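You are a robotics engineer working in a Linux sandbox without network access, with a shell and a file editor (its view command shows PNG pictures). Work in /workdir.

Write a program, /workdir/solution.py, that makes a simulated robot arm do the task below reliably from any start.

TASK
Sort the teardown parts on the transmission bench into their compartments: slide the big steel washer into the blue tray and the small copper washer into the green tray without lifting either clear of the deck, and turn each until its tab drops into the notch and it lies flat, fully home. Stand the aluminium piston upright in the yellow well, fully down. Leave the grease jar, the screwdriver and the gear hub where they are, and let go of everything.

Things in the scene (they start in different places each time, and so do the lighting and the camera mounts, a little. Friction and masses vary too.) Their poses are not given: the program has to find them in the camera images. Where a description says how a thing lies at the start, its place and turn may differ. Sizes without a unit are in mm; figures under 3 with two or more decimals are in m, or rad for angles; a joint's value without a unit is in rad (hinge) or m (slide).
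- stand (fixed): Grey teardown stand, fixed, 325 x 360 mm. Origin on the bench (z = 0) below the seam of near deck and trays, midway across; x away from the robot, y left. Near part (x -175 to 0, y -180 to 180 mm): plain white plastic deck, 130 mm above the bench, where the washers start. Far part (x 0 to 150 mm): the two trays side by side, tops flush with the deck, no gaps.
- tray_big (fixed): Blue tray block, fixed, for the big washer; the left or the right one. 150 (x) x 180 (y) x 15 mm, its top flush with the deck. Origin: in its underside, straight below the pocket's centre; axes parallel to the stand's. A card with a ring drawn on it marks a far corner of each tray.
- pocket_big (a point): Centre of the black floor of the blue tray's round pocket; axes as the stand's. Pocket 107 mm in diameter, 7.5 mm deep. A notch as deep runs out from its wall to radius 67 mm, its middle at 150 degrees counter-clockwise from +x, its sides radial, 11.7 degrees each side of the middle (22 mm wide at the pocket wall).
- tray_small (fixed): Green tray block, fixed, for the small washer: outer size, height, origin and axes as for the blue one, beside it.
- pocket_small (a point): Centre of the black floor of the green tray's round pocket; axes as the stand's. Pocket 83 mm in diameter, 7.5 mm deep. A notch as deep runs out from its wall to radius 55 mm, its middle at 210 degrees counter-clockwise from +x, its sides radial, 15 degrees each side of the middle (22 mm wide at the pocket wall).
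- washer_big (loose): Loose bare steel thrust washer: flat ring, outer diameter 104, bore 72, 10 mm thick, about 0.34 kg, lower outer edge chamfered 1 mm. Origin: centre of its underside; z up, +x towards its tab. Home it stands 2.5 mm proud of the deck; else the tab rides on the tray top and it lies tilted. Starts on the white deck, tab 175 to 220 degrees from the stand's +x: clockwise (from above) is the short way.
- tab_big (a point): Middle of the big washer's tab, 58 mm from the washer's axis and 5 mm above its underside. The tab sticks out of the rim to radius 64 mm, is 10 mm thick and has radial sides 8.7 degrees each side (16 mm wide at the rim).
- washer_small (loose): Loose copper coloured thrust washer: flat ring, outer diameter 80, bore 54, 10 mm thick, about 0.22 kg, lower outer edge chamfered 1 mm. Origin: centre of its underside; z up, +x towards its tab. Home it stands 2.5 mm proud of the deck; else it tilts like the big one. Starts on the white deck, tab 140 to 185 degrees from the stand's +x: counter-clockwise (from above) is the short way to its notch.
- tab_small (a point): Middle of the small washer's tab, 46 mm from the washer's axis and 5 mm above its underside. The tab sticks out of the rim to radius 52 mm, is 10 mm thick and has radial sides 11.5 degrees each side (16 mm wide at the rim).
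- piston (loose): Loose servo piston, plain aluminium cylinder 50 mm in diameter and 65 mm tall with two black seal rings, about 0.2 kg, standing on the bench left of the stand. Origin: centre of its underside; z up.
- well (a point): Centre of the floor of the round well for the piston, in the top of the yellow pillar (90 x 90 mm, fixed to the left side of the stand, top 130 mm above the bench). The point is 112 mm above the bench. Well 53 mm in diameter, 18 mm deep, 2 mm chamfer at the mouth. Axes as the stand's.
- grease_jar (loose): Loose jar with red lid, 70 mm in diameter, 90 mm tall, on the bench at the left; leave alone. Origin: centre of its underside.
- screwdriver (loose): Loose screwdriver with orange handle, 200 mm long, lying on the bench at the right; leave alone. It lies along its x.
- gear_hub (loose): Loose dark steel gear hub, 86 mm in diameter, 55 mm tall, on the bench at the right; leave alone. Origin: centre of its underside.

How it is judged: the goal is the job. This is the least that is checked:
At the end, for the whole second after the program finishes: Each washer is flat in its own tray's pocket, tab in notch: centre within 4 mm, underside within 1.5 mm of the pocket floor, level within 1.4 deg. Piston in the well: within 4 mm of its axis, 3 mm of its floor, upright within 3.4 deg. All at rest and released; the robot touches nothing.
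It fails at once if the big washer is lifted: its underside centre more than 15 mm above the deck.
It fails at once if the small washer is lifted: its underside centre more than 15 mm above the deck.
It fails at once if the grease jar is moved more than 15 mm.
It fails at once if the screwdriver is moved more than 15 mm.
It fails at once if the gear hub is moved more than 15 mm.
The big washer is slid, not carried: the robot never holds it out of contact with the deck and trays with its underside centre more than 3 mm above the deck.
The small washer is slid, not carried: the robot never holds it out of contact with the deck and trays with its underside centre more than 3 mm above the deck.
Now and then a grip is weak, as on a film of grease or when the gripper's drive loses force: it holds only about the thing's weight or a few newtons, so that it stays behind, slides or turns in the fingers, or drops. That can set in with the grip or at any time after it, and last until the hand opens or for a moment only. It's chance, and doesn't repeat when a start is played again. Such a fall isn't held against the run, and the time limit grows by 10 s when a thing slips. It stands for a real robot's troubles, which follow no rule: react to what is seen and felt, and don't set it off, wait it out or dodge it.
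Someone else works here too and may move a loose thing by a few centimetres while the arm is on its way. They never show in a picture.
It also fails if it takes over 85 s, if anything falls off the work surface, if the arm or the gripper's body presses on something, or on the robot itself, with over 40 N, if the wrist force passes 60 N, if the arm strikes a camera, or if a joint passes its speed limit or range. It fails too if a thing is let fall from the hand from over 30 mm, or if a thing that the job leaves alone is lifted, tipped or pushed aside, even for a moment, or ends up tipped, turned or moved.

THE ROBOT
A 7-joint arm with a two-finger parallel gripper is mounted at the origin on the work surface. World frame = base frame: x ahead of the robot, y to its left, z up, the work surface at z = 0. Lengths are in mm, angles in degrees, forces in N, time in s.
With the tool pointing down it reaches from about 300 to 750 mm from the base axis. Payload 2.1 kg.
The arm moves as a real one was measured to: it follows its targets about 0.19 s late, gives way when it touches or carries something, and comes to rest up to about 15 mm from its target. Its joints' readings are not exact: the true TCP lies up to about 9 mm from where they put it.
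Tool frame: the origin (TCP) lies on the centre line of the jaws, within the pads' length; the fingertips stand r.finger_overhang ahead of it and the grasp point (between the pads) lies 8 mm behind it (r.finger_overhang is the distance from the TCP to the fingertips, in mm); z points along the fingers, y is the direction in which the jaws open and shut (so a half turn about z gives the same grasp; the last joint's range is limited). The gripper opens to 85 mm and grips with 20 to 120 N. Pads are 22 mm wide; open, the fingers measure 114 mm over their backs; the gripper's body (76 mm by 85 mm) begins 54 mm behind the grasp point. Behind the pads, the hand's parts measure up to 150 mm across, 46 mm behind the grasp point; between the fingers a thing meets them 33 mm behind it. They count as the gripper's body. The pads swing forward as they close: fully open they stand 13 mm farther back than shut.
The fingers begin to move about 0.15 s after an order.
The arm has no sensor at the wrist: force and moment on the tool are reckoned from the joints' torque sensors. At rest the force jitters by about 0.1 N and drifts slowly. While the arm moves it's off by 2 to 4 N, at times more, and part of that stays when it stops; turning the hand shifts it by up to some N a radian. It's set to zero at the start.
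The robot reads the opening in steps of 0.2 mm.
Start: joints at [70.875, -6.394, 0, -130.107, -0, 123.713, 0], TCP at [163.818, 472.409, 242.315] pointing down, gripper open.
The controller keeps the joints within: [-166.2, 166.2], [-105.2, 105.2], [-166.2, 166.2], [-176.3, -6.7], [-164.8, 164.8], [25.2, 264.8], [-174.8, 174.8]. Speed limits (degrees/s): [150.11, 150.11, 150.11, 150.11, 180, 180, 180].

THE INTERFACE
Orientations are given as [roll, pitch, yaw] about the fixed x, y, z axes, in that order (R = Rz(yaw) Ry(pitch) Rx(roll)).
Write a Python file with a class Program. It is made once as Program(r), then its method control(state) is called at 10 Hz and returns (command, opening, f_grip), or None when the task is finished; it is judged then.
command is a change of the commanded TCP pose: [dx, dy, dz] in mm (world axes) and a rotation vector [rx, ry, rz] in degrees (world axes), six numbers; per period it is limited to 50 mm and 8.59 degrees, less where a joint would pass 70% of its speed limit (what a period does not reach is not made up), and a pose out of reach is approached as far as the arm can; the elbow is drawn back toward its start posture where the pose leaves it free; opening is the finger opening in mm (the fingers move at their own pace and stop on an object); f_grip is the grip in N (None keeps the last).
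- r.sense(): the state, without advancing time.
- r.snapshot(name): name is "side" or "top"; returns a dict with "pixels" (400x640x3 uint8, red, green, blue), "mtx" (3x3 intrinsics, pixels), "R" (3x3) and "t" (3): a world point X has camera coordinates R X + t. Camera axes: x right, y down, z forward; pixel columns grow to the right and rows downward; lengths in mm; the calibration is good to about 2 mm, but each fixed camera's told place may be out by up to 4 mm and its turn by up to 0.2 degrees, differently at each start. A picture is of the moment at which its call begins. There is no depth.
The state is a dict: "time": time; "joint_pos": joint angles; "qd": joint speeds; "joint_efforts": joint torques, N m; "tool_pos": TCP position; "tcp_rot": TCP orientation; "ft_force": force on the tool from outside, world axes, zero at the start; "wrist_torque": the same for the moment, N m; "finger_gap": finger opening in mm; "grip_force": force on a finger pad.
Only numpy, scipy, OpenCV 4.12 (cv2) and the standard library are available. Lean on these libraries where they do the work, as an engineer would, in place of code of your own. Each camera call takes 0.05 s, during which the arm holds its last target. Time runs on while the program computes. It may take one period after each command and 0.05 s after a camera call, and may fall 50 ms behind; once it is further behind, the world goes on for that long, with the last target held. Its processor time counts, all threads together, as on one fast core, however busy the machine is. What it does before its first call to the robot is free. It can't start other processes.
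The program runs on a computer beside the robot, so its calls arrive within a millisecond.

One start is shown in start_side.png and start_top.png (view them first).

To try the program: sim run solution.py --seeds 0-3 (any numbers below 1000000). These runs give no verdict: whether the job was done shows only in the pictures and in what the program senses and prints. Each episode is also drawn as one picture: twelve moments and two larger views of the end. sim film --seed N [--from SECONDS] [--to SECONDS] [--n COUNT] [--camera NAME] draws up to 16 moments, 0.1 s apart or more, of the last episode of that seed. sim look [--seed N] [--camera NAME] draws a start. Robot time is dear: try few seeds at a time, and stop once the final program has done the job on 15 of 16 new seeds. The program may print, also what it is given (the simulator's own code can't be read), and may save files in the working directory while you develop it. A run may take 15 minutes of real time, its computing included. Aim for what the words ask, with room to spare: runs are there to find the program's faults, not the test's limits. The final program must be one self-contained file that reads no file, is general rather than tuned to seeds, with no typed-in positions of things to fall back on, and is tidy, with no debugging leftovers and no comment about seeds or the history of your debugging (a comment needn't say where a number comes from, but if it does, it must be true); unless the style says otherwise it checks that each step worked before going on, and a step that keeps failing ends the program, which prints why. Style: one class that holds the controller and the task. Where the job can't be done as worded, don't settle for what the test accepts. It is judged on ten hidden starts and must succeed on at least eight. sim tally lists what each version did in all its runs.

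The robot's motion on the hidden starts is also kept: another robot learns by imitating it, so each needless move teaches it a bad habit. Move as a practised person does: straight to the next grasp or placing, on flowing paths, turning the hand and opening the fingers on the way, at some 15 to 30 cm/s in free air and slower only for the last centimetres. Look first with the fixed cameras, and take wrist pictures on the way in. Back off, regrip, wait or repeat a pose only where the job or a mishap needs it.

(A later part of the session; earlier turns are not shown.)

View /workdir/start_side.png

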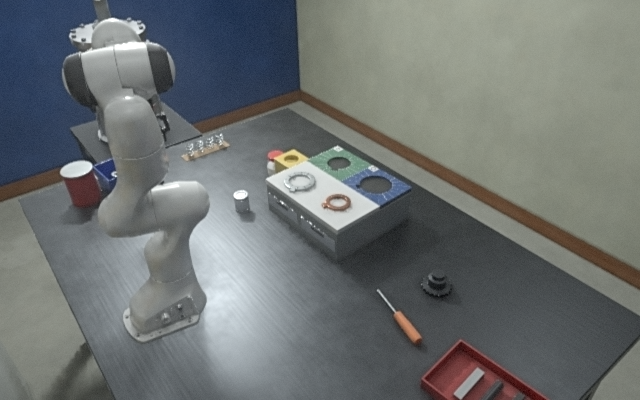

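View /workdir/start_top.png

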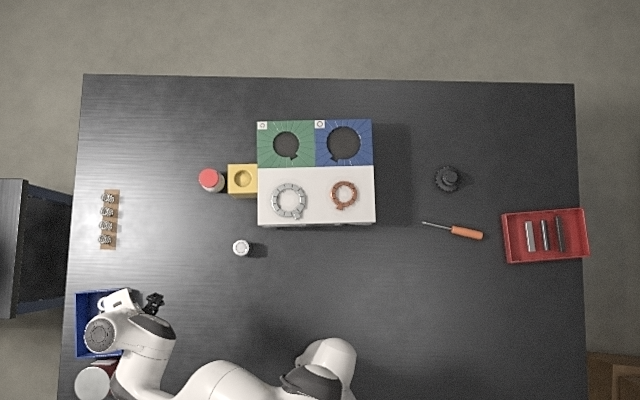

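```bash
cd /workdir; python3 - <<'E'
s=open('v1.py').read()
s=s[:s.index("if __name__")]
s+='''
from scipy.spatial.transform import Rotation as Rot
def stand(c):
    G=grid(c,(600,0),(300,500),2.5);I=sample(c,G,130.)
    r,g,b=cv2.GaussianBlur(I,(0,0),1.).transpose(2,0,1);cs=[]
    for M in(g-np.maximum(r,b),b-np.maximum(r,g)):
        m=(M>.5*np.percentile(M,99.5)).astype('u1')
        n,l,st,_=cv2.connectedComponentsWithStats(m);k=1+st[1:,4].argmax()
        cs.append(np.array(cv2.minAreaRect(G[l==k].astype('f4'))[0]))
    v=cs[0]-cs[1];sg=np.sign(v[1]);v*=sg;a=np.arctan2(-v[0],v[1]);o=(cs[0]+cs[1])/2-rot2(a)@[75,0]
    return fit(c,DECK,130.,[*o,a],(12,6,4))[0],sg
def washer(c,p,ri,ro):
    G=grid(c,(-87,0),(84,176),1.)@rot2(p[2]).T+p[:2];I=sample(c,G,137.)
    D=np.minimum(np.linalg.norm(I-np.median(I,(0,1)),axis=2)/40,1).astype('f4')
    a=np.arange(-60,61);rr=np.hypot(*np.meshgrid(a,a));K=((rr>ri)&(rr<ro))*1.;N=((rr>ri-8)&(rr<ro+8))-K
    S=cv2.filter2D(D,-1,K/K.sum()-N/N.sum());ctr=G[np.unravel_index(S.argmax(),S.shape)]
    an=np.radians(np.arange(120,240.));rad=np.arange(ro+2,ro+11)
    P=ctr+rad[None,:,None]*np.stack([np.cos(an+p[2]),np.sin(an+p[2])],1)[:,None]
    D=np.minimum(np.linalg.norm(sample(c,P,138.)-np.median(I,(0,1)),axis=2)/40,1).mean(1)
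    return ctr,120+np.convolve(D,np.hanning(27),'same').argmax()
'''
open('lib0.py','w').write(s)
s+='''
class Program:
    def __init__(s,r):
        s.r=r;s.st=r.sense();s.log=[];s.pics=[];s.g=s.task();s.cp=s.st['tool_pos'].copy();s.cR=s.R()
        s.ref=np.r_[s.cp,s.st['tcp_rot'][2]];s.b=np.zeros(3);s.bR=np.zeros(3);s.h=[(0,s.ref.copy())];s.op=85;s.f=20;s.k=np.array([.2,.2,.2]);s.tag=''
    def R(s): return Rot.from_euler('xyz',s.st['tcp_rot'],degrees=True)
    def snap(s,tag):
        s.pics.append((tag,s.r.sense(),s.r.snapshot('side'),s.r.snapshot('top')))
    def move(s,goal,T,stop=None):
        a=s.ref.copy();goal=np.array(goal,float);n=int(T*10)
        for i in range(1,n+1):
            u=i/n;s.ref=a+(goal-a)*(u*u*(3-2*u));yield
            if stop and stop(): return
    def wait(s,T):
        for i in range(int(T*10)): yield
    def task(s):
        s.snap('start');c=s.pics[0][3];p,sg=stand(c);R=rot2(p[2]);w,tab=washer(c,p,36,52);w2,tab2=washer(c,p,27,40)
        print(p,w,tab,w2,tab2);yaw=np.degrees(p[2])
        s.tag='go';s.op=20
        yield from s.move([*w,200,yaw],3);s.snap('above');yield from s.wait(1);s.tag='down'
        yield from s.move([*w,160,yaw],1);yield from s.wait(.5);s.snap('low');f0=s.st['ft_force'][2];s.k[2]=0;s.tag='touch'
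        for i in range(50):
            s.ref[2]-=1.5;yield
            if s.st['ft_force'][2]-f0>6:break
        yield from s.wait(.5);s.snap('touch');s.tag='open';s.op=85;s.f=30
        yield from s.wait(1.5);s.snap('open');s.tag='slide'
        pk=p[:2]+R@[75,-90*sg]
        yield from s.move([*(pk+(w-pk)*.3),s.ref[2],yaw+150-tab],2);s.snap('mid')
        yield from s.move([*pk,s.ref[2],yaw+150-tab],1.5);yield from s.wait(1);s.snap('end');s.tag='press'
        s.ref[2]-=8;yield from s.wait(1);s.snap('press');s.tag='rel';s.op=30;yield from s.wait(1);s.snap('rel')
        s.ref[2]+=10;s.k[2]=.2;s.tag='up'
        yield from s.move([*pk,200,s.ref[3]],1);s.snap('up');s.tag='well'
        yield from s.move([*(p[:2]+R@[-30,226]),200,yaw],2);s.op=50;yield from s.wait(1.5);s.snap('well')
        pickle.dump((s.log,s.pics),open('data/exp.pkl','wb'))
    def control(s,st):
        s.st=st
        try: next(s.g)
        except StopIteration: return None
        t=s.r.sense()['time'];s.h.append((t,s.ref.copy()))
        T=np.array([h[0] for h in s.h]);H=np.array([h[1] for h in s.h]);old=np.array([np.interp(st['time']-.24,T,H[:,i]) for i in range(4)])
        Rr=lambda y:Rot.from_euler('xyz',[180,0,y],degrees=True)
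        e=old[:3]-st['tool_pos'];eR=(Rr(old[3])*s.R().inv()).as_rotvec(degrees=True)
        s.b+=s.k*e;s.bR+=.2*eR
        cp=s.ref[:3]+s.b;cR=Rot.from_rotvec(s.bR,degrees=True)*Rr(s.ref[3])
        d=np.r_[cp-s.cp,(cR*s.cR.inv()).as_rotvec(degrees=True)];s.cp,s.cR=cp,cR
        s.log.append(dict(st,tag=s.tag,ref=s.ref.copy(),cp=cp,e=e,eR=eR,b=s.b.copy(),bR=s.bR.copy(),tc=t))
        return d,s.op,s.f
'''
open('exp.py','w').write(s)
E
sim run exp.py --seeds 1; python3 - <<'E'
import pickle,numpy as np
np.set_printoptions(precision=1,suppress=True,linewidth=200,floatmode='fixed')
L,P=pickle.load(open('/workdir/data/exp.pkl','rb'))
for l in L: print('%.2f %-5s'%(l['time'],l['tag']),l['tool_pos'],'e',l['e'],'b',l['b'],'eR',l['eR'],'bR',l['bR'],'F',l['ft_force'],'%.2f %.1f %.0f'%(l['wrist_torque'][2],l['finger_gap'],l['grip_force']))
E
```

```text
seed 1: ran (22.8 s)
  peaks (forces smoothed over 0.04 s; joint_speed as a share of its limit): {'wrist_N': 15.21, 'joint_speed': 0.2}
  printed:
    [5.54436690e+02 6.58419087e+01 1.34306009e-01] [478.23573737 -42.33579168] 169 [450.49077247 140.59648246] 181
seed 1 drawn, picture: /workdir/pics/film_9_1.png
1 run
0.00 go    [163.7 472.1 241.2] e [0.0 0.0 0.0] b [0.0 0.0 0.0] eR [ 0.1 -0.0  0.0] bR [ 0.0 -0.0  0.0] F [0.0 0.0 0.0] 0.00 85.5 0
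0.20 go    [163.7 472.1 241.2] e [-0.0 -0.0 -0.0] b [-0.0 -0.0 -0.0] eR [ 0.1 -0.0  0.0] bR [ 0.0 -0.0  0.0] F [-0.0 -0.1 -0.1] -0.01 85.5 0
0.30 go    [163.7 472.0 241.1] e [ 0.6 -0.9  0.0] b [ 0.1 -0.2  0.0] eR [ 0.1 -0.0 -0.1] bR [ 0.1 -0.0 -0.0] F [-0.1  0.4  0.2] 0.01 79.9 0
0.40 go    [164.4 470.9 240.1] e [ 2.1 -3.3  0.7] b [ 0.5 -0.9  0.1] eR [ 0.2 -0.1 -0.4] bR [ 0.1 -0.0 -0.1] F [-0.2  1.0  0.3] 0.03 66.2 0
0.50 go    [167.5 467.3 238.0] e [ 3.1 -6.5  2.3] b [ 1.2 -2.2  0.6] eR [ 0.5 -0.2 -0.8] bR [ 0.2 -0.1 -0.3] F [-0.7  1.6  0.5] 0.06 51.5 0
0.60 go    [173.2 460.3 235.5] e [ 3.2 -9.0  4.0] b [ 1.8 -3.9  1.4] eR [ 0.8 -0.4 -1.0] bR [ 0.4 -0.2 -0.5] F [ 0.1  1.5 -0.9] 0.01 36.2 0
0.70 go    [181.3 449.5 233.8] e [  2.5 -10.2   4.7] b [ 2.3 -6.0  2.3] eR [ 1.0 -0.6 -1.1] bR [ 0.6 -0.3 -0.7] F [-1.1  0.7 -1.4] 0.06 20.9 0
0.80 go    [191.2 435.5 233.2] e [  1.5 -10.7   4.2] b [ 2.6 -8.1  3.2] eR [ 1.0 -0.9 -1.0] bR [ 0.8 -0.5 -0.9] F [-0.7  1.2 -0.5] 0.08 20.1 0
0.90 go    [202.4 418.5 233.3] e [  0.4 -10.3   2.8] b [  2.7 -10.2   3.7] eR [ 0.9 -1.0 -0.9] bR [ 1.0 -0.7 -1.1] F [-0.2  2.1  0.6] 0.11 20.1 0
1.00 go    [214.9 398.6 233.6] e [-0.7 -9.0  1.0] b [  2.5 -12.0   3.9] eR [ 0.7 -0.9 -0.8] bR [ 1.1 -0.8 -1.2] F [-0.9  0.8  0.6] 0.08 20.1 0
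1.10 go    [228.0 376.4 233.6] e [-1.4 -7.0 -0.6] b [  2.2 -13.4   3.8] eR [ 0.5 -0.8 -0.6] bR [ 1.2 -1.0 -1.3] F [-0.2  0.7 -0.6] 0.03 20.1 0
1.20 go    [241.4 352.4 233.0] e [-1.6 -4.8 -1.8] b [  1.9 -14.4   3.4] eR [ 0.3 -0.7 -0.6] bR [ 1.3 -1.1 -1.5] F [-0.7  0.9  0.5] 0.09 20.1 0
1.30 go    [255.2 327.2 231.9] e [-1.3 -2.5 -2.5] b [  1.7 -14.9   2.9] eR [ 0.1 -0.5 -0.5] bR [ 1.3 -1.2 -1.6] F [-1.1  1.2  1.3] 0.13 20.1 0
1.40 go    [269.1 301.3 230.2] e [-0.7 -0.6 -2.7] b [  1.5 -15.0   2.4] eR [-0.1 -0.4 -0.4] bR [ 1.3 -1.3 -1.6] F [-0.6 -0.2 -0.1] 0.01 20.1 0
1.50 go    [283.3 275.1 228.1] e [ 0.3  0.9 -2.6] b [  1.6 -14.8   1.9] eR [-0.2 -0.3 -0.1] bR [ 1.2 -1.4 -1.6] F [-1.0  0.7 -0.3] 0.10 20.1 0
1.60 go    [297.6 248.9 225.8] e [ 1.4  1.9 -2.4] b [  1.9 -14.4   1.4] eR [-0.4 -0.1  0.2] bR [ 1.1 -1.4 -1.6] F [-1.0  0.3 -0.2] 0.05 20.1 0
1.70 go    [312.1 223.0 223.5] e [ 2.6  2.2 -2.1] b [  2.4 -14.0   1.0] eR [-0.5  0.0  0.6] bR [ 1.0 -1.4 -1.5] F [-1.6  0.0 -0.1] 0.06 20.1 0
1.80 go    [326.8 197.4 221.1] e [ 3.6  2.1 -1.8] b [  3.1 -13.6   0.6] eR [-0.6  0.2  0.8] bR [ 0.9 -1.4 -1.3] F [-2.2  0.9 -0.6] 0.12 20.1 0
1.90 go    [341.4 172.2 219.3] e [ 4.6  1.7 -2.0] b [  4.0 -13.2   0.2] eR [-0.8  0.3  0.8] bR [ 0.8 -1.3 -1.2] F [-0.8 -0.3 -0.4] -0.00 20.1 0
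2.00 go    [355.1 147.2 217.8] e [ 6.3  1.5 -2.5] b [  5.3 -12.9  -0.3] eR [-1.1  0.5  0.7] bR [ 0.6 -1.2 -1.0] F [-1.4  0.4  0.9] 0.08 20.1 0
2.10 go    [367.7 122.7 215.5] e [ 8.8  1.4 -2.2] b [  7.0 -12.6  -0.7] eR [-1.4  0.6  0.6] bR [ 0.3 -1.1 -0.9] F [-2.1  0.4 -0.6] 0.08 20.1 0
2.20 go    [380.6  99.4 213.3] e [10.3  1.0 -1.9] b [  9.1 -12.4  -1.1] eR [-1.5  0.8  0.5] bR [-0.0 -0.9 -0.8] F [-1.8 -0.2 -0.7] 0.02 20.1 0
2.30 go    [394.6  76.8 211.6] e [10.2  0.9 -2.0] b [ 11.2 -12.2  -1.5] eR [-1.4  0.9  0.4] bR [-0.3 -0.8 -0.7] F [-2.9  0.5 -0.0] 0.08 20.1 0
2.40 go    [409.3  54.8 209.9] e [ 8.7  1.4 -2.0] b [ 12.9 -12.0  -1.9] eR [-1.0  1.0  0.2] bR [-0.5 -0.6 -0.7] F [-2.2  0.6 -0.2] 0.09 20.1 0
2.50 go    [423.7  33.5 208.1] e [ 6.4  2.8 -1.8] b [ 14.2 -11.4  -2.3] eR [-0.3  0.9  0.0] bR [-0.6 -0.4 -0.7] F [-3.2  0.6 -0.8] 0.07 20.1 0
2.60 go    [437.1  14.4 206.1] e [ 4.1  3.7 -1.3] b [ 15.0 -10.7  -2.5] eR [0.2 0.8 0.0] bR [-0.5 -0.2 -0.7] F [-2.8  0.8 -0.6] 0.09 20.1 0
2.70 go    [449.3  -2.1 204.0] e [ 1.9  4.0 -0.5] b [15.4 -9.9 -2.6] eR [0.5 0.5 0.0] bR [-0.4 -0.1 -0.7] F [-3.0  1.0 -0.0] 0.11 20.1 0
2.80 go    [460.0 -16.2 201.9] e [-0.3  4.1  0.5] b [15.3 -9.0 -2.5] eR [0.7 0.3 0.1] bR [-0.3 -0.1 -0.6] F [-2.7  1.2 -0.5] 0.10 20.1 0
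2.90 go    [469.3 -28.1 200.0] e [-2.5  4.4  1.5] b [14.8 -8.1 -2.2] eR [0.7 0.1 0.3] bR [-0.1 -0.0 -0.6] F [-3.8  1.0 -0.3] 0.06 20.1 0
3.00 go    [476.8 -37.9 198.3] e [-4.5  5.2  2.5] b [13.9 -7.1 -1.7] eR [ 0.7 -0.1  0.4] bR [ 0.0 -0.1 -0.5] F [-2.9  0.1 -0.4] 0.01 20.1 0
3.10 go    [482.2 -45.5 197.0] e [-6.1  6.8  3.3] b [12.7 -5.7 -1.1] eR [ 0.7 -0.2  0.6] bR [ 0.2 -0.1 -0.4] F [-3.6  0.7 -0.4] 0.04 20.1 0
3.30 go    [486.8 -51.4 196.0] e [-8.6  9.1  4.0] b [11.0 -3.9 -0.3] eR [ 0.6 -0.2  0.9] bR [ 0.3 -0.1 -0.2] F [-3.1  0.2 -0.0] -0.00 20.1 0
3.40 go    [487.1 -50.5 196.1] e [-8.9  8.2  3.9] b [ 9.2 -2.3  0.5] eR [ 0.6 -0.2  0.9] bR [ 0.4 -0.2 -0.1] F [-3.7  0.3  0.4] -0.01 20.1 0
3.50 go    [487.4 -48.8 196.3] e [-9.1  6.4  3.7] b [ 7.4 -1.0  1.2] eR [ 0.5 -0.2  0.8] bR [ 0.5 -0.2  0.1] F [-2.5  0.7 -0.6] 0.02 20.1 0
3.60 go    [487.6 -47.0 196.6] e [-9.4  4.7  3.4] b [ 5.5 -0.1  1.9] eR [ 0.5 -0.1  0.6] bR [ 0.6 -0.2  0.2] F [-1.9  0.8 -0.6] 0.04 20.1 0
3.70 go    [487.8 -45.7 196.8] e [-9.5  3.3  3.2] b [3.6 0.6 2.6] eR [ 0.5 -0.1  0.5] bR [ 0.7 -0.3  0.3] F [-2.6  0.4 -1.3] -0.01 20.1 0
3.80 go    [487.9 -44.8 197.0] e [-9.7  2.5  3.0] b [1.7 1.1 3.2] eR [ 0.5 -0.1  0.3] bR [ 0.8 -0.3  0.4] F [-2.7  1.2 -1.6] 0.07 20.1 0
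3.90 go    [487.9 -44.4 197.2] e [-9.6  2.1  2.8] b [-0.2  1.5  3.7] eR [ 0.5 -0.1  0.2] bR [ 0.9 -0.3  0.4] F [-3.0  0.9 -1.0] 0.03 20.1 0
4.00 go    [487.1 -44.1 197.5] e [-8.9  1.8  2.5] b [-2.0  1.9  4.2] eR [ 0.4 -0.1  0.2] bR [ 1.0 -0.3  0.5] F [-3.0  0.8 -1.0] 0.04 20.1 0
4.10 go    [485.8 -43.8 197.8] e [-7.6  1.5  2.2] b [-3.5  2.2  4.7] eR [ 0.3 -0.0  0.1] bR [ 1.1 -0.3  0.5] F [-2.7  1.2 -1.7] 0.06 20.1 0
4.20 down  [484.1 -43.5 198.4] e [-5.9  1.2  1.6] b [-4.7  2.4  5.0] eR [0.2 0.0 0.1] bR [ 1.1 -0.3  0.5] F [-2.5  0.1 -0.9] -0.02 20.1 0
4.30 down  [482.4 -43.1 199.0] e [-4.2  0.8  1.0] b [-5.6  2.6  5.2] eR [0.1 0.1 0.0] bR [ 1.1 -0.3  0.5] F [-2.8  0.7 -0.4] 0.02 20.1 0
4.40 down  [480.7 -42.8 199.4] e [-2.5  0.5 -0.0] b [-6.1  2.7  5.2] eR [ 0.0  0.1 -0.0] bR [ 1.1 -0.3  0.5] F [-3.2  0.5 -1.0] -0.00 20.1 0
4.50 down  [478.8 -42.4 198.7] e [-0.6  0.1 -1.7] b [-6.2  2.7  4.8] eR [-0.1 -0.0 -0.0] bR [ 1.1 -0.3  0.5] F [-2.3 -0.6 -0.3] -0.08 20.1 0
4.60 down  [476.3 -42.0 196.7] e [ 1.9 -0.3 -3.5] b [-5.8  2.6  4.1] eR [-0.2 -0.3 -0.0] bR [ 1.1 -0.4  0.5] F [-2.7  0.0  0.5] -0.04 20.1 0
4.70 down  [473.7 -41.5 193.7] e [ 4.5 -0.9 -5.6] b [-4.9  2.4  3.0] eR [-0.3 -0.5 -0.1] bR [ 1.0 -0.5  0.5] F [-2.8  0.3  0.3] -0.00 20.1 0
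4.80 down  [472.0 -41.0 190.1] e [ 6.3 -1.4 -7.7] b [-3.6  2.2  1.5] eR [-0.4 -0.5 -0.1] bR [ 1.0 -0.6  0.5] F [-1.9  0.9  1.1] 0.04 20.1 0
4.90 down  [471.1 -40.7 185.1] e [ 7.1 -1.7 -8.7] b [-2.2  1.8 -0.3] eR [-0.4 -0.3 -0.1] bR [ 0.9 -0.6  0.4] F [-3.0  0.3  1.4] -0.00 20.1 0
5.00 down  [471.2 -40.6 178.8] e [ 7.0 -1.7 -8.0] b [-0.8  1.5 -1.9] eR [-0.4 -0.1 -0.1] bR [ 0.8 -0.6  0.4] F [-3.5 -0.4  0.7] -0.07 20.1 0
5.10 down  [471.9 -40.8 171.9] e [ 6.3 -1.5 -6.0] b [ 0.5  1.2 -3.1] eR [-0.3 -0.1 -0.1] bR [ 0.7 -0.7  0.4] F [-2.3  1.0  1.1] 0.05 20.1 0
5.20 down  [473.0 -41.1 165.4] e [ 5.2 -1.2 -3.1] b [ 1.5  0.9 -3.7] eR [-0.2 -0.1 -0.1] bR [ 0.7 -0.7  0.4] F [-2.6  1.0  0.9] 0.04 20.1 0
5.30 down  [474.2 -41.4 160.1] e [ 4.1 -0.9  0.3] b [ 2.3  0.8 -3.6] eR [-0.1 -0.1 -0.0] bR [ 0.6 -0.7  0.4] F [-3.2  0.6  0.6] 0.01 20.1 0
5.40 down  [474.8 -41.7 156.7] e [ 3.4 -0.6  3.3] b [ 3.0  0.6 -3.0] eR [-0.1 -0.2 -0.0] bR [ 0.6 -0.7  0.4] F [-2.7  0.1  1.2] -0.01 20.1 0
5.50 down  [475.2 -41.8 155.3] e [ 3.0 -0.5  4.7] b [ 3.6  0.5 -2.0] eR [-0.0 -0.2 -0.0] bR [ 0.6 -0.8  0.4] F [-3.2 -0.2  0.7] -0.05 20.1 0
5.60 down  [475.5 -42.0 155.2] e [ 2.8 -0.4  4.8] b [ 4.2  0.5 -1.1] eR [-0.0 -0.1 -0.0] bR [ 0.6 -0.8  0.4] F [-3.6  0.2  0.9] -0.02 20.1 0
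5.70 touch [475.7 -42.1 155.4] e [ 2.5 -0.2  4.6] b [ 4.7  0.4 -1.1] eR [-0.0 -0.1  0.0] bR [ 0.6 -0.8  0.4] F [-3.8  0.1  0.9] -0.05 20.1 0
5.90 touch [476.9 -42.4 156.4] e [1.4 0.1 3.1] b [ 4.9  0.4 -1.1] eR [0.0 0.1 0.0] bR [ 0.6 -0.8  0.4] F [-3.9  0.2  0.4] -0.04 20.1 0
6.00 touch [477.0 -42.4 156.6] e [1.2 0.1 2.2] b [ 5.2  0.4 -1.1] eR [0.0 0.1 0.0] bR [ 0.6 -0.8  0.4] F [-4.4  0.2  0.4] -0.04 20.1 0
6.10 touch [477.1 -42.3 156.5] e [ 1.2 -0.1  1.1] b [ 5.4  0.4 -1.1] eR [-0.0  0.1  0.0] bR [ 0.6 -0.7  0.4] F [-4.0  0.4  0.5] -0.01 20.1 0
6.20 touch [477.3 -42.2 156.1] e [ 1.0 -0.2  0.0] b [ 5.6  0.4 -1.1] eR [-0.0  0.1  0.0] bR [ 0.6 -0.7  0.4] F [-4.6  0.5  0.4] -0.02 20.1 0
6.30 touch [477.5 -42.2 155.0] e [ 0.7 -0.2 -0.4] b [ 5.8  0.4 -1.1] eR [-0.0  0.1  0.0] bR [ 0.6 -0.7  0.4] F [-4.7  0.8  0.2] 0.01 20.1 0
6.40 touch [477.7 -42.2 153.5] e [ 0.5 -0.1 -0.4] b [ 5.9  0.3 -1.1] eR [-0.0  0.1 -0.0] bR [ 0.6 -0.7  0.4] F [-4.7  0.5  0.8] -0.03 20.1 0
6.50 touch [477.9 -42.2 151.8] e [ 0.3 -0.1 -0.2] b [ 5.9  0.3 -1.1] eR [-0.0  0.0 -0.0] bR [ 0.6 -0.7  0.4] F [-2.8  0.1  0.3] -0.03 20.1 0
6.60 touch [478.1 -42.3 150.1] e [ 0.1 -0.0  0.0] b [ 5.9  0.3 -1.1] eR [-0.0  0.0 -0.0] bR [ 0.6 -0.7  0.4] F [-2.2  0.7  0.3] 0.02 20.1 0
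6.70 touch [478.3 -42.3 148.5] e [-0.1  0.0  0.1] b [ 5.9  0.3 -1.1] eR [ 0.0 -0.0 -0.0] bR [ 0.6 -0.7  0.4] F [-3.0  0.6  1.0] 0.02 20.1 0
6.80 touch [478.6 -42.4 147.1] e [-0.3  0.1  0.0] b [ 5.8  0.3 -1.1] eR [ 0.0 -0.0 -0.0] bR [ 0.6 -0.7  0.4] F [-2.2  0.6  0.7] 0.02 20.1 0
6.90 touch [478.8 -42.4 145.7] e [-0.6  0.1 -0.1] b [ 5.7  0.3 -1.1] eR [ 0.0 -0.0 -0.0] bR [ 0.6 -0.7  0.4] F [-2.4  0.9  0.3] 0.04 20.1 0
7.00 touch [479.1 -42.5 144.3] e [-0.9  0.1 -0.2] b [ 5.6  0.4 -1.1] eR [ 0.0 -0.0 -0.0] bR [ 0.6 -0.7  0.4] F [-1.5  0.8  1.1] 0.05 20.1 0
7.10 touch [479.4 -42.5 143.0] e [-1.1  0.2 -0.4] b [ 5.3  0.4 -1.1] eR [ 0.0 -0.0 -0.0] bR [ 0.6 -0.7  0.4] F [-2.5 -0.0  0.7] -0.03 20.1 0
7.20 touch [479.6 -42.5 141.6] e [-1.4  0.2 -0.5] b [ 5.0  0.4 -1.1] eR [ 0.0 -0.0 -0.0] bR [ 0.6 -0.7  0.4] F [-3.0 -0.3  0.8] -0.05 20.1 0
7.30 touch [479.9 -42.9 140.5] e [-1.7  0.5 -0.9] b [ 4.7  0.5 -1.1] eR [ 0.0 -0.0 -0.0] bR [ 0.6 -0.7  0.4] F [-3.7 -0.2  1.7] -0.04 20.1 1
7.40 touch [480.0 -42.9 140.4] e [-1.8  0.6 -2.3] b [ 4.4  0.7 -1.1] eR [ 0.0 -0.0  0.0] bR [ 0.6 -0.7  0.4] F [-4.6 -0.2  4.6] -0.06 20.1 2
7.50 touch [480.0 -42.9 140.4] e [-1.8  0.6 -3.8] b [ 4.0  0.8 -1.1] eR [ 0.0 -0.0  0.0] bR [ 0.6 -0.7  0.4] F [-5.2  0.0  4.5] -0.04 20.1 2
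7.60 touch [480.0 -42.9 140.4] e [-1.8  0.6 -5.3] b [ 3.6  0.9 -1.1] eR [0.0 0.0 0.0] bR [ 0.6 -0.7  0.4] F [-5.6 -0.0  5.6] -0.05 20.1 2
7.70 touch [480.0 -42.9 140.3] e [-1.8  0.5 -6.7] b [ 3.3  1.0 -1.1] eR [0.0 0.0 0.0] bR [ 0.6 -0.7  0.4] F [-6.1 -0.1  7.3] -0.06 20.1 3
7.80 touch [480.0 -42.9 140.3] e [-1.8  0.6 -8.2] b [ 2.9  1.1 -1.1] eR [-0.0  0.0  0.0] bR [ 0.6 -0.7  0.4] F [-6.7 -0.0  9.0] -0.06 20.1 4
7.90 touch [480.0 -42.9 140.3] e [-1.8  0.5 -8.8] b [ 2.6  1.2 -1.1] eR [-0.0  0.0  0.0] bR [ 0.6 -0.7  0.4] F [-6.6 -0.1  9.0] -0.06 20.1 4
8.00 touch [480.0 -42.9 140.3] e [-1.8  0.5 -8.8] b [ 2.2  1.3 -1.1] eR [-0.0  0.0  0.0] bR [ 0.6 -0.7  0.4] F [-6.6 -0.1  9.3] -0.06 20.1 4
8.10 touch [480.0 -42.9 140.3] e [-1.8  0.5 -8.8] b [ 1.9  1.4 -1.1] eR [-0.0  0.0  0.0] bR [ 0.6 -0.7  0.4] F [-6.6 -0.2  9.6] -0.07 20.1 4
8.20 open  [480.0 -42.9 140.3] e [-1.8  0.5 -8.8] b [ 1.5  1.5 -1.1] eR [-0.0  0.0  0.0] bR [ 0.6 -0.7  0.4] F [-6.6 -0.2  9.8] -0.06 20.1 4
8.40 open  [480.0 -42.9 140.3] e [-1.8  0.5 -8.8] b [ 1.2  1.6 -1.1] eR [-0.0  0.0  0.0] bR [ 0.6 -0.7  0.4] F [-6.7 -0.2 10.1] -0.07 20.1 5
8.50 open  [480.2 -42.7 140.1] e [-2.0  0.4 -8.6] b [ 0.8  1.7 -1.1] eR [-0.0  0.1  0.0] bR [ 0.6 -0.7  0.4] F [-3.8  0.6  5.7] -0.05 25.9 2
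8.60 open  [480.2 -41.6 138.8] e [-2.0 -0.7 -7.3] b [ 0.4  1.6 -1.1] eR [-0.0  0.3 -0.1] bR [ 0.6 -0.6  0.4] F [-3.3  0.3  3.2] -0.02 40.8 2
8.70 open  [479.8 -41.1 137.7] e [-1.6 -1.3 -6.2] b [ 0.1  1.3 -1.1] eR [-0.0  0.3 -0.1] bR [ 0.6 -0.6  0.4] F [-5.0  1.3  8.9] -0.07 46.8 35
8.80 open  [479.8 -41.0 137.7] e [-1.6 -1.3 -6.2] b [-0.3  1.1 -1.1] eR [-0.0  0.3 -0.1] bR [ 0.6 -0.5  0.4] F [-5.4  0.9  7.8] -0.08 46.8 34
8.90 open  [479.8 -41.0 137.7] e [-1.6 -1.3 -6.2] b [-0.6  0.8 -1.1] eR [-0.0  0.3 -0.1] bR [ 0.6 -0.4  0.4] F [-5.4  0.7  8.4] -0.08 46.8 34
9.00 open  [479.8 -41.0 137.7] e [-1.6 -1.3 -6.2] b [-0.9  0.5 -1.1] eR [-0.0  0.3 -0.1] bR [ 0.6 -0.4  0.3] F [-5.4  1.0  8.1] -0.07 46.8 34
9.10 open  [479.8 -41.0 137.7] e [-1.6 -1.3 -6.2] b [-1.2  0.3 -1.1] eR [-0.0  0.3 -0.1] bR [ 0.6 -0.3  0.3] F [-5.3  1.1  8.0] -0.08 46.8 34
9.20 open  [479.8 -41.0 137.7] e [-1.6 -1.3 -6.2] b [-1.6  0.0 -1.1] eR [-0.0  0.3 -0.1] bR [ 0.6 -0.2  0.3] F [-5.3  1.2  8.0] -0.08 46.8 34
9.30 open  [479.8 -41.1 137.7] e [-1.6 -1.3 -6.2] b [-1.9 -0.2 -1.1] eR [-0.0  0.3 -0.1] bR [ 0.6 -0.2  0.3] F [-5.2  1.4  8.0] -0.07 46.8 34
9.40 open  [479.8 -41.1 137.7] e [-1.6 -1.3 -6.2] b [-2.2 -0.5 -1.1] eR [-0.0  0.3 -0.1] bR [ 0.6 -0.1  0.3] F [-5.2  1.5  7.9] -0.07 46.8 34
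9.50 open  [479.8 -41.1 137.7] e [-1.6 -1.3 -6.2] b [-2.5 -0.7 -1.1] eR [-0.0  0.3 -0.1] bR [ 0.6 -0.0  0.2] F [-5.2  1.6  7.9] -0.07 46.8 34
9.60 open  [479.8 -41.1 137.7] e [-1.6 -1.3 -6.2] b [-2.8 -1.0 -1.1] eR [-0.0  0.3 -0.1] bR [0.6 0.0 0.2] F [-5.1  1.8  8.0] -0.06 46.8 34
9.70 open  [479.8 -41.1 137.7] e [-1.6 -1.3 -6.2] b [-3.2 -1.3 -1.1] eR [-0.0  0.3 -0.1] bR [0.5 0.1 0.2] F [-5.1  1.9  8.0] -0.07 46.8 34
9.80 slide [479.8 -41.1 137.7] e [-1.6 -1.3 -6.2] b [-3.5 -1.5 -1.1] eR [-0.0  0.3 -0.1] bR [0.5 0.2 0.2] F [-5.2  2.0  8.0] -0.07 46.8 34
10.00 slide [479.8 -41.1 137.7] e [-1.4 -1.2 -6.2] b [-3.7 -1.7 -1.1] eR [-0.0  0.3 -0.1] bR [0.5 0.2 0.2] F [-5.1  2.1  7.8] -0.08 46.8 34
10.10 slide [479.8 -41.1 137.7] e [-0.9 -1.1 -6.2] b [-3.9 -2.0 -1.1] eR [-0.0  0.3 -0.2] bR [0.5 0.3 0.1] F [-5.2  2.2  7.8] -0.08 46.8 34
10.20 slide [479.8 -41.1 137.7] e [ 0.6 -0.9 -6.2] b [-3.8 -2.1 -1.1] eR [-0.0  0.3 -0.5] bR [0.5 0.4 0.0] F [-5.0  2.1  7.9] -0.07 46.8 34
10.30 slide [479.9 -41.1 137.7] e [ 3.8 -0.3 -6.2] b [-3.1 -2.2 -1.1] eR [-0.0  0.3 -0.9] bR [ 0.5  0.4 -0.2] F [-4.7  1.9  6.4] -0.04 46.8 33
10.40 slide [480.3 -41.0 137.8] e [ 7.8  0.5 -6.3] b [-1.5 -2.1 -1.1] eR [-0.0  0.3 -1.1] bR [ 0.5  0.5 -0.4] F [-7.2  1.3  7.4] -0.12 46.8 34
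10.50 slide [481.4 -41.1 137.8] e [12.3  1.5 -6.3] b [ 1.0 -1.8 -1.1] eR [-0.0  0.3 -1.1] bR [ 0.5  0.6 -0.6] F [-8.3  2.0  8.2] -0.05 46.8 34
10.60 slide [484.2 -41.1 137.8] e [15.9  2.7 -6.3] b [ 4.1 -1.3 -1.1] eR [-0.0  0.1 -0.9] bR [ 0.5  0.6 -0.8] F [-7.5  1.0  3.5] -0.06 46.8 33
10.70 slide [490.8 -41.0 137.8] e [16.5  3.9 -6.3] b [ 7.4 -0.5 -1.1] eR [ 0.0  0.1 -0.7] bR [ 0.5  0.6 -0.9] F [-9.2  0.2  5.3] -0.14 46.8 34
10.80 slide [500.1 -40.5 137.8] e [15.0  4.8 -6.3] b [10.4  0.5 -1.1] eR [ 0.1  0.1 -0.5] bR [ 0.5  0.6 -1.0] F [-8.2 -0.3  5.1] -0.16 46.8 33
10.90 slide [511.1 -39.6 137.8] e [12.2  5.3 -6.3] b [12.9  1.5 -1.1] eR [ 0.1  0.1 -0.4] bR [ 0.5  0.7 -1.1] F [-7.6 -0.2  4.0] -0.15 46.8 33
11.00 slide [522.6 -38.3 137.7] e [ 9.1  5.6 -6.2] b [14.7  2.6 -1.1] eR [ 0.1  0.1 -0.3] bR [ 0.5  0.7 -1.2] F [-7.7 -0.3  3.8] -0.13 46.8 33
11.10 slide [532.6 -36.9 138.2] e [ 7.6  5.6 -6.7] b [16.2  3.8 -1.1] eR [ 0.1 -0.2 -0.3] bR [ 0.6  0.6 -1.2] F [-7.7  0.1  2.3] -0.00 46.8 32
11.20 slide [545.8 -34.7 138.2] e [ 2.9  5.0 -6.7] b [16.8  4.7 -1.1] eR [ 0.1  0.2 -0.4] bR [ 0.6  0.7 -1.3] F [-7.8 -0.9  4.8] -0.09 46.8 32
11.30 slide [557.1 -32.6 138.3] e [-0.4  4.3 -6.8] b [16.7  5.6 -1.1] eR [ 0.1  0.2 -0.4] bR [ 0.6  0.7 -1.4] F [-7.3 -0.6  5.3] -0.01 46.8 32
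11.40 slide [566.5 -30.6 138.4] e [-2.0  3.6 -6.9] b [16.3  6.3 -1.1] eR [ 0.1  0.1 -0.3] bR [ 0.6  0.7 -1.4] F [-8.1 -0.7  5.7] -0.06 46.8 32
11.50 slide [573.7 -28.9 138.6] e [-2.2  3.2 -7.1] b [15.9  7.0 -1.1] eR [ 0.1 -0.1 -0.1] bR [ 0.7  0.7 -1.5] F [-8.6 -1.0  5.8] -0.18 47.0 34
11.60 slide [579.1 -27.6 138.6] e [-1.2  3.1 -7.1] b [15.7  7.6 -1.1] eR [ 0.1 -0.4  0.2] bR [ 0.7  0.6 -1.4] F [-10.7  -0.7   7.3] -0.19 47.0 35
11.70 slide [584.2 -26.5 138.7] e [-1.0  2.9 -7.2] b [15.5  8.2 -1.1] eR [ 0.1 -0.4  0.4] bR [ 0.7  0.6 -1.3] F [-9.7 -1.0  5.1] -0.21 47.0 34
11.80 slide [588.9 -25.3 138.6] e [-1.5  2.4 -7.1] b [15.2  8.6 -1.1] eR [ 0.2 -0.4  0.5] bR [ 0.8  0.5 -1.2] F [-10.8  -1.5   6.8] -0.23 47.0 35
11.90 slide [592.6 -24.3 138.6] e [-2.3  2.0 -7.1] b [14.7  9.0 -1.1] eR [ 0.2 -0.4  0.5] bR [ 0.8  0.4 -1.1] F [-9.5 -1.5  6.9] -0.20 47.0 35
12.10 slide [596.1 -23.3 138.6] e [-3.8  1.4 -7.1] b [13.9  9.3 -1.1] eR [ 0.2 -0.3  0.6] bR [ 0.8  0.3 -1.0] F [-9.7 -1.8  7.5] -0.22 47.0 35
12.20 slide [596.5 -23.2 138.6] e [-3.9  1.3 -7.1] b [13.1  9.6 -1.1] eR [ 0.2 -0.3  0.6] bR [ 0.9  0.3 -0.9] F [-9.3 -1.8  6.8] -0.19 47.0 35
12.30 slide [596.8 -23.1 138.6] e [-3.1  1.3 -7.1] b [12.5  9.8 -1.1] eR [ 0.2 -0.3  0.6] bR [ 0.9  0.2 -0.7] F [-9.3 -1.9  7.2] -0.19 47.0 35
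12.40 slide [597.8 -22.7 138.6] e [-1.8  1.4 -7.1] b [12.2 10.1 -1.1] eR [ 0.2 -0.2  0.6] bR [ 0.9  0.2 -0.6] F [-9.3 -2.1  6.5] -0.22 47.0 34
12.50 slide [599.8 -21.9 138.6] e [-0.6  1.2 -7.1] b [12.1 10.3 -1.1] eR [ 0.2 -0.1  0.5] bR [ 1.0  0.2 -0.5] F [-9.8 -1.3  7.5] -0.18 47.0 35
12.60 slide [602.4 -21.0 138.6] e [ 0.7  1.0 -7.1] b [12.2 10.5 -1.1] eR [ 0.1 -0.0  0.4] bR [ 1.0  0.2 -0.4] F [-10.1  -0.8   7.2] -0.15 47.0 34
12.70 slide [605.7 -19.9 138.5] e [ 1.7  0.6 -7.0] b [12.5 10.7 -1.1] eR [0.1 0.0 0.3] bR [ 1.0  0.2 -0.4] F [-10.0  -0.6   6.7] -0.14 47.0 34
12.80 slide [610.1 -18.4 138.5] e [ 2.0  0.0 -7.0] b [12.9 10.7 -1.1] eR [0.1 0.1 0.2] bR [ 1.1  0.2 -0.4] F [-9.2 -0.6  4.8] -0.14 46.8 32
12.90 slide [615.7 -16.8 138.4] e [ 1.2 -0.8 -6.9] b [13.2 10.5 -1.1] eR [0.0 0.2 0.0] bR [ 1.1  0.2 -0.4] F [-7.6 -0.1  5.0] -0.06 46.8 32
13.00 slide [621.2 -15.3 138.4] e [ 0.5 -1.4 -6.9] b [13.3 10.2 -1.1] eR [-0.0  0.3 -0.1] bR [ 1.1  0.3 -0.4] F [-8.3 -1.9  6.0] -0.17 46.8 32
13.10 slide [626.4 -14.0 138.3] e [-0.0 -1.9 -6.8] b [13.3  9.8 -1.1] eR [-0.1  0.3 -0.2] bR [ 1.0  0.3 -0.4] F [-8.9 -0.1  5.5] -0.06 46.8 32
13.20 slide [631.2 -13.0 138.3] e [-0.5 -2.1 -6.8] b [13.2  9.4 -1.1] eR [-0.1  0.2 -0.2] bR [ 1.0  0.4 -0.5] F [-9.6 -0.3  6.1] -0.08 46.8 32
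13.30 slide [635.4 -12.2 138.3] e [-1.1 -2.2 -6.8] b [13.0  9.0 -1.1] eR [-0.2  0.1 -0.3] bR [ 1.0  0.4 -0.5] F [-8.4  0.6  6.1] 0.01 46.8 32
13.40 slide [639.0 -11.7 138.2] e [-1.6 -2.2 -6.7] b [12.6  8.5 -1.1] eR [-0.2  0.1 -0.3] bR [ 0.9  0.4 -0.6] F [-8.3 -0.7  6.4] -0.08 46.8 32
13.50 slide [641.7 -11.3 138.2] e [-2.3 -2.2 -6.7] b [12.2  8.1 -1.1] eR [-0.2  0.0 -0.3] bR [ 0.9  0.4 -0.6] F [-8.4  0.9  7.0] 0.04 46.8 33
13.60 slide [643.5 -11.2 138.2] e [-2.9 -2.2 -6.7] b [11.6  7.7 -1.1] eR [-0.2 -0.0 -0.3] bR [ 0.8  0.4 -0.7] F [-8.4  0.3  6.2] -0.00 46.8 33
13.70 slide [644.2 -11.1 138.2] e [-3.4 -2.2 -6.7] b [10.9  7.2 -1.1] eR [-0.2 -0.1 -0.2] bR [ 0.8  0.4 -0.8] F [-8.5  0.6  6.0] 0.02 46.8 33
13.80 slide [644.3 -11.1 138.2] e [-3.5 -2.2 -6.7] b [10.2  6.8 -1.1] eR [-0.2 -0.1 -0.2] bR [ 0.8  0.4 -0.8] F [-8.5  0.9  5.7] 0.07 46.8 33
13.90 slide [644.3 -11.1 138.2] e [-3.5 -2.2 -6.7] b [ 9.5  6.4 -1.1] eR [-0.2 -0.1 -0.2] bR [ 0.7  0.4 -0.8] F [-8.6  1.1  5.6] 0.09 46.8 33
14.00 slide [644.3 -11.1 138.2] e [-3.5 -2.2 -6.7] b [ 8.8  5.9 -1.1] eR [-0.2 -0.1 -0.2] bR [ 0.7  0.4 -0.9] F [-8.6  1.0  5.7] 0.09 46.8 33
14.10 slide [644.3 -11.1 138.2] e [-3.5 -2.2 -6.7] b [ 8.1  5.5 -1.1] eR [-0.2 -0.1 -0.2] bR [ 0.6  0.3 -0.9] F [-8.7  1.1  5.7] 0.11 46.8 33
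14.20 slide [644.3 -11.1 138.2] e [-3.5 -2.2 -6.7] b [ 7.4  5.0 -1.1] eR [-0.2 -0.1 -0.1] bR [ 0.6  0.3 -0.9] F [-7.8  1.2  5.4] 0.13 46.8 32
14.30 slide [644.3 -11.1 138.2] e [-3.5 -2.2 -6.7] b [ 6.7  4.6 -1.1] eR [-0.2 -0.1 -0.1] bR [ 0.5  0.3 -1.0] F [-7.9  1.2  5.4] 0.14 46.8 32
14.40 slide [644.3 -11.1 138.2] e [-3.5 -2.2 -6.7] b [ 6.0  4.2 -1.1] eR [-0.2 -0.1 -0.1] bR [ 0.5  0.3 -1.0] F [-8.0  1.2  5.4] 0.14 46.8 32
14.50 press [644.3 -11.1 138.2] e [-3.5 -2.2 -6.7] b [ 5.3  3.7 -1.1] eR [-0.2 -0.1 -0.1] bR [ 0.4  0.3 -1.0] F [-7.6  1.3  5.0] 0.13 46.8 32
14.70 press [644.3 -11.1 138.2] e [-3.5 -2.2 -9.1] b [ 4.6  3.3 -1.1] eR [-0.2 -0.1 -0.1] bR [ 0.4  0.3 -1.0] F [-7.3  1.4  5.1] 0.14 46.8 32
14.80 press [644.2 -11.1 138.1] e [ -3.4  -2.2 -13.0] b [ 3.9  2.9 -1.1] eR [-0.2 -0.1 -0.1] bR [ 0.4  0.3 -1.0] F [-7.4  1.3  8.0] 0.14 46.8 33
14.90 press [644.2 -11.1 138.0] e [ -3.4  -2.2 -14.5] b [ 3.3  2.4 -1.1] eR [-0.2 -0.1 -0.1] bR [ 0.3  0.3 -1.1] F [-7.3  1.4  8.2] 0.15 46.8 33
15.00 press [644.2 -11.1 138.0] e [ -3.4  -2.2 -14.5] b [ 2.6  2.0 -1.1] eR [-0.2 -0.1 -0.1] bR [ 0.3  0.2 -1.1] F [-7.1  1.2  8.5] 0.16 46.8 33
15.10 press [644.2 -11.1 138.0] e [ -3.4  -2.2 -14.5] b [ 1.9  1.5 -1.1] eR [-0.2 -0.1 -0.1] bR [ 0.2  0.2 -1.1] F [-7.0  1.1  8.8] 0.15 46.8 33
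15.20 press [644.2 -11.1 138.0] e [ -3.3  -2.2 -14.5] b [ 1.2  1.1 -1.1] eR [-0.2 -0.1 -0.0] bR [ 0.2  0.2 -1.1] F [-6.8  1.1  8.9] 0.15 46.8 33
15.30 press [644.1 -11.1 138.0] e [ -3.3  -2.2 -14.5] b [ 0.6  0.7 -1.1] eR [-0.2 -0.1 -0.0] bR [ 0.1  0.2 -1.1] F [-6.8  1.2  9.1] 0.16 46.8 33
15.40 press [644.1 -11.1 138.0] e [ -3.3  -2.2 -14.5] b [-0.1  0.2 -1.1] eR [-0.2 -0.1 -0.0] bR [ 0.1  0.2 -1.1] F [-6.6  1.2  9.3] 0.18 46.8 33
15.50 press [644.1 -11.1 137.9] e [ -3.3  -2.2 -14.4] b [-0.7 -0.2 -1.1] eR [-0.2 -0.1 -0.0] bR [ 0.0  0.1 -1.1] F [-6.4  1.0  9.5] 0.16 46.8 33
15.60 rel   [644.1 -11.1 137.9] e [ -3.3  -2.2 -14.4] b [-1.4 -0.6 -1.1] eR [-0.2 -0.1 -0.0] bR [-0.0  0.1 -1.1] F [-6.3  1.0  9.7] 0.15 46.8 33
15.80 rel   [644.1 -11.1 137.9] e [ -3.3  -2.2 -14.4] b [-2.1 -1.1 -1.1] eR [-0.2 -0.1 -0.0] bR [-0.1  0.1 -1.1] F [-6.2  1.0  9.8] 0.17 46.8 33
15.90 rel   [644.1 -11.1 137.9] e [ -3.3  -2.2 -14.4] b [-2.7 -1.5 -1.1] eR [-0.2 -0.1 -0.0] bR [-0.1  0.1 -1.1] F [-6.2  1.1 10.0] 0.16 46.8 33
16.00 rel   [644.1 -11.1 137.9] e [ -3.2  -2.2 -14.4] b [-3.4 -1.9 -1.1] eR [-0.2 -0.1 -0.0] bR [-0.1  0.1 -1.1] F [-6.2  1.1 10.3] 0.16 46.8 33
16.10 rel   [644.0 -11.1 137.9] e [ -3.2  -2.2 -14.4] b [-4.0 -2.4 -1.1] eR [-0.2 -0.0 -0.0] bR [-0.2  0.1 -1.1] F [-6.0  1.1 10.4] 0.13 46.8 33
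16.20 rel   [642.5 -11.5 135.8] e [ -1.7  -1.8 -12.3] b [-4.3 -2.7 -1.1] eR [-0.2 -0.2  0.2] bR [-0.2  0.0 -1.1] F [-3.8  0.9  1.4] -0.09 34.2 0
16.30 rel   [640.7 -12.1 132.7] e [ 0.2 -1.2 -9.2] b [-4.3 -3.0 -1.1] eR [-0.2 -0.2  0.4] bR [-0.3  0.0 -1.0] F [-3.5  2.0  1.8] -0.03 30.0 0
16.40 rel   [640.3 -12.3 132.1] e [ 0.5 -1.0 -8.6] b [-4.2 -3.2 -1.1] eR [-0.2 -0.1  0.5] bR [-0.3 -0.0 -0.9] F [-4.4  0.7  9.7] -0.13 30.0 5
16.50 rel   [640.3 -12.3 132.1] e [ 0.5 -1.0 -8.6] b [-4.1 -3.4 -1.1] eR [-0.2 -0.1  0.5] bR [-0.3 -0.0 -0.8] F [-4.6  1.0  8.1] -0.13 30.0 4
16.60 rel   [640.3 -12.3 132.1] e [ 0.5 -1.0 -8.6] b [-4.0 -3.6 -1.1] eR [-0.2 -0.1  0.5] bR [-0.4 -0.1 -0.7] F [-4.8  1.2  7.0] -0.12 30.0 3
16.70 up    [640.3 -12.3 132.1] e [ 0.5 -1.0 -8.6] b [-3.9 -3.8 -2.8] eR [-0.2 -0.1  0.5] bR [-0.4 -0.1 -0.6] F [-5.1  1.1  7.3] -0.13 30.0 3
16.90 up    [640.3 -12.3 132.1] e [ 0.5 -1.0 -5.1] b [-3.8 -4.0 -3.8] eR [-0.2 -0.1  0.5] bR [-0.4 -0.1 -0.5] F [-5.0  1.2  7.6] -0.13 30.0 4
17.00 up    [640.4 -12.3 132.3] e [ 0.4 -1.0  0.7] b [-3.7 -4.2 -3.7] eR [-0.2 -0.1  0.5] bR [-0.4 -0.1 -0.4] F [-4.2  1.1  2.8] -0.12 30.0 1
17.10 up    [640.4 -12.3 132.4] e [ 0.4 -1.0  6.0] b [-3.6 -4.4 -2.5] eR [-0.2 -0.1  0.5] bR [-0.5 -0.1 -0.3] F [-4.1  1.0  1.0] -0.12 30.0 0
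17.20 up    [640.7 -12.5 133.3] e [ 0.2 -0.8 11.6] b [-3.6 -4.6 -0.1] eR [-0.1 -0.0  0.5] bR [-0.5 -0.1 -0.2] F [-4.2  1.5 -0.4] -0.05 30.0 0
17.30 up    [641.8 -12.7 137.1] e [-1.0 -0.6 16.2] b [-3.8 -4.7  3.1] eR [-0.1  0.3  0.5] bR [-0.5 -0.1 -0.1] F [-3.6  0.1 -1.3] -0.14 30.0 0
17.40 up    [642.7 -12.9 145.2] e [-1.9 -0.4 17.6] b [-4.2 -4.8  6.6] eR [-0.1  0.7  0.5] bR [-0.6  0.0  0.0] F [-3.7  0.4 -1.3] -0.11 30.0 0
17.50 up    [642.7 -12.9 157.3] e [-1.8 -0.4 15.4] b [-4.5 -4.9  9.7] eR [-0.1  0.8  0.5] bR [-0.6  0.2  0.1] F [-3.3  0.2 -1.9] -0.11 30.0 0
17.60 up    [642.3 -13.0 171.7] e [-1.5 -0.3 10.3] b [-4.8 -4.9 11.8] eR [-0.1  0.8  0.5] bR [-0.6  0.4  0.2] F [-2.9  1.4 -0.2] -0.01 30.0 0
17.70 up    [641.7 -13.1 185.9] e [-0.9 -0.2  4.2] b [-5.0 -5.0 12.6] eR [-0.1  0.7  0.4] bR [-0.6  0.5  0.3] F [-3.8  1.8 -1.2] -0.03 30.0 0
17.80 well  [641.0 -13.1 197.6] e [-0.2 -0.2 -1.5] b [-5.1 -5.0 12.3] eR [-0.0  0.7  0.4] bR [-0.6  0.6  0.4] F [-4.0  1.3  1.5] -0.06 30.0 0
18.00 well  [639.9 -13.3 207.9] e [ 0.6  0.6 -7.9] b [-4.9 -4.9 10.7] eR [0.0 0.5 0.4] bR [-0.6  0.8  0.5] F [-4.3  0.9 -0.3] -0.11 30.0 0
18.10 well  [639.2 -13.3 207.8] e [ 0.7  1.7 -7.8] b [-4.8 -4.5  9.2] eR [0.0 0.4 0.5] bR [-0.6  0.8  0.6] F [-3.8  0.8 -0.6] -0.10 30.0 0
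18.20 well  [638.5 -12.6 207.6] e [-0.6  5.2 -7.6] b [-4.9 -3.5  7.6] eR [0.0 0.2 0.6] bR [-0.6  0.9  0.7] F [-3.1 -0.8  0.3] -0.14 30.0 0
18.30 well  [637.5  -8.2 206.4] e [-3.7  9.1 -6.4] b [-5.7 -1.7  6.4] eR [-0.0  0.1  0.7] bR [-0.6  0.9  0.9] F [-2.6 -1.0  0.4] -0.13 30.0 0
18.40 well  [634.4   1.9 203.5] e [-6.3 10.7 -3.5] b [-6.9  0.5  5.7] eR [-0.2 -0.3  0.6] bR [-0.6  0.8  1.0] F [-2.8 -0.7  0.0] -0.11 30.0 0
18.50 well  [628.4  17.2 200.4] e [-7.4  9.9 -0.4] b [-8.4  2.5  5.6] eR [-0.3 -0.9  0.1] bR [-0.7  0.7  1.0] F [-3.2 -0.0  0.1] -0.07 30.0 0
18.60 well  [619.7  36.5 198.5] e [-7.0  7.7  1.5] b [-9.8  4.0  5.9] eR [-0.3 -1.4 -0.4] bR [-0.8  0.4  0.9] F [-2.6 -0.4 -0.0] -0.09 30.0 0
18.70 well  [609.3  58.3 198.3] e [-5.9  4.8  1.7] b [-11.0   5.0   6.2] eR [-0.3 -1.8 -0.6] bR [-0.8  0.0  0.8] F [-2.6  0.4 -0.2] -0.03 30.0 0
18.80 well  [598.1  81.7 199.2] e [-4.7  1.9  0.8] b [-11.9   5.3   6.4] eR [-0.2 -1.8 -0.6] bR [-0.9 -0.3  0.7] F [-1.2  0.1 -0.2] -0.03 30.0 0
18.90 well  [586.0 105.6 200.4] e [-3.2 -0.4 -0.4] b [-12.6   5.3   6.3] eR [-0.1 -1.6 -0.6] bR [-0.9 -0.7  0.6] F [-2.4 -0.7  0.2] -0.13 30.0 0
19.00 well  [573.2 129.3 201.4] e [-1.2 -2.0 -1.4] b [-12.8   4.9   6.1] eR [ 0.0 -1.3 -0.5] bR [-0.9 -0.9  0.5] F [-2.9  0.5 -0.4] -0.05 30.0 0
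19.10 well  [560.2 152.3 202.0] e [ 0.9 -2.6 -2.0] b [-12.6   4.3   5.7] eR [ 0.1 -1.0 -0.4] bR [-0.9 -1.1  0.4] F [-2.8  0.8 -0.0] -0.03 30.0 0
19.20 well  [547.4 174.4 202.2] e [ 2.9 -2.6 -2.2] b [-12.1   3.8   5.2] eR [ 0.2 -0.7 -0.3] bR [-0.8 -1.3  0.3] F [-2.4 -0.1  0.3] -0.06 30.0 0
19.30 well  [535.3 195.3 202.0] e [ 4.5 -2.2 -2.0] b [-11.2   3.4   4.8] eR [ 0.3 -0.5 -0.2] bR [-0.8 -1.3  0.3] F [-3.2  0.3 -0.7] -0.05 30.0 0
19.40 well  [524.2 215.0 201.7] e [ 5.7 -1.7 -1.7] b [-10.0   3.0   4.5] eR [ 0.3 -0.3 -0.2] bR [-0.7 -1.4  0.3] F [-2.6 -1.1 -0.2] -0.15 30.0 0
19.50 well  [514.4 233.1 201.2] e [ 6.4 -1.2 -1.2] b [-8.7  2.8  4.3] eR [ 0.3 -0.2 -0.1] bR [-0.6 -1.4  0.2] F [-3.3  0.1  0.6] -0.07 30.0 0
19.60 well  [506.1 249.5 200.8] e [ 6.7 -1.1 -0.8] b [-7.4  2.6  4.1] eR [ 0.3 -0.1 -0.1] bR [-0.6 -1.5  0.2] F [-3.0  0.4  0.5] -0.04 30.0 0
19.70 well  [499.1 263.5 200.7] e [ 6.8 -1.0 -0.7] b [-6.0  2.4  4.0] eR [ 0.3  0.0 -0.2] bR [-0.5 -1.5  0.2] F [-3.9 -0.6 -0.0] -0.13 30.0 0
19.80 well  [493.5 274.6 200.8] e [ 6.9 -1.1 -0.8] b [-4.6  2.2  3.8] eR [ 0.3  0.1 -0.2] bR [-0.4 -1.4  0.1] F [-2.3 -0.1 -0.2] -0.07 30.0 0
19.90 well  [489.4 282.4 200.9] e [ 7.3 -1.2 -0.9] b [-3.2  1.9  3.6] eR [ 0.3  0.2 -0.3] bR [-0.4 -1.4  0.1] F [-2.3  0.2 -0.0] -0.06 30.0 0
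20.00 well  [487.1 286.9 201.0] e [ 7.8 -1.9 -1.0] b [-1.6  1.5  3.4] eR [ 0.3  0.2 -0.3] bR [-0.3 -1.4  0.0] F [-2.6  0.2 -0.4] -0.05 30.0 0
20.10 well  [486.5 288.3 201.1] e [ 8.0 -2.5 -1.1] b [-0.0  1.0  3.2] eR [ 0.2  0.2 -0.4] bR [-0.3 -1.3 -0.1] F [-3.2 -0.2 -0.6] -0.09 35.8 0
20.20 well  [487.2 287.5 201.1] e [ 7.3 -1.7 -1.1] b [1.4 0.7 3.0] eR [ 0.2  0.3 -0.3] bR [-0.2 -1.3 -0.1] F [-3.3  0.1  0.2] -0.05 49.5 0
20.30 well  [488.4 285.6 201.1] e [ 6.0  0.2 -1.1] b [2.6 0.7 2.8] eR [ 0.3  0.3 -0.1] bR [-0.2 -1.2 -0.2] F [-3.2  0.1 -1.1] -0.04 50.1 0
20.40 well  [489.6 283.8 201.1] e [ 4.9  1.9 -1.1] b [3.6 1.1 2.5] eR [0.3 0.4 0.1] bR [-0.1 -1.1 -0.1] F [-2.8  1.0 -0.9] 0.06 50.1 0
20.50 well  [490.5 282.7 201.2] e [ 4.0  3.1 -1.2] b [4.4 1.7 2.3] eR [0.3 0.4 0.2] bR [-0.1 -1.0 -0.1] F [-2.7  0.2 -0.6] -0.02 50.1 0
20.60 well  [491.3 282.3 201.6] e [ 3.2  3.5 -1.6] b [5.0 2.4 2.0] eR [0.3 0.5 0.3] bR [-0.0 -0.9 -0.0] F [-2.7 -0.3  0.2] -0.06 50.1 0
20.70 well  [492.1 282.5 201.8] e [ 2.3  3.2 -1.8] b [5.5 3.1 1.6] eR [0.3 0.5 0.3] bR [ 0.1 -0.8  0.0] F [-3.0 -0.8  1.0] -0.11 50.1 0
20.80 well  [492.9 283.1 201.7] e [ 1.5  2.7 -1.7] b [5.8 3.6 1.3] eR [0.3 0.6 0.3] bR [ 0.1 -0.7  0.1] F [-3.3 -1.1  0.9] -0.14 50.1 0
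20.90 well  [493.7 283.7 201.3] e [ 0.7  2.1 -1.3] b [6.0 4.0 1.0] eR [0.3 0.6 0.3] bR [ 0.2 -0.6  0.2] F [-3.3 -1.0 -0.3] -0.12 50.1 0
21.00 well  [494.5 284.3 200.7] e [-0.0  1.5 -0.7] b [5.9 4.3 0.9] eR [0.3 0.5 0.3] bR [ 0.3 -0.5  0.2] F [-2.8 -0.3  0.2] -0.06 50.1 0
21.10 well  [495.2 284.7 200.1] e [-0.7  1.1 -0.1] b [5.8 4.5 0.9] eR [0.4 0.5 0.3] bR [ 0.3 -0.4  0.3] F [-2.9 -1.0  0.2] -0.13 50.1 0
21.20 well  [495.7 285.0 199.7] e [-1.3  0.8  0.3] b [5.5 4.7 0.9] eR [0.4 0.5 0.3] bR [ 0.4 -0.3  0.3] F [-2.2 -0.8 -0.4] -0.10 50.1 0
21.30 well  [496.2 285.2 199.4] e [-1.7  0.6  0.6] b [5.2 4.8 1.0] eR [0.4 0.5 0.3] bR [ 0.5 -0.2  0.4] F [-2.6 -0.2  0.0] -0.05 50.1 0
```

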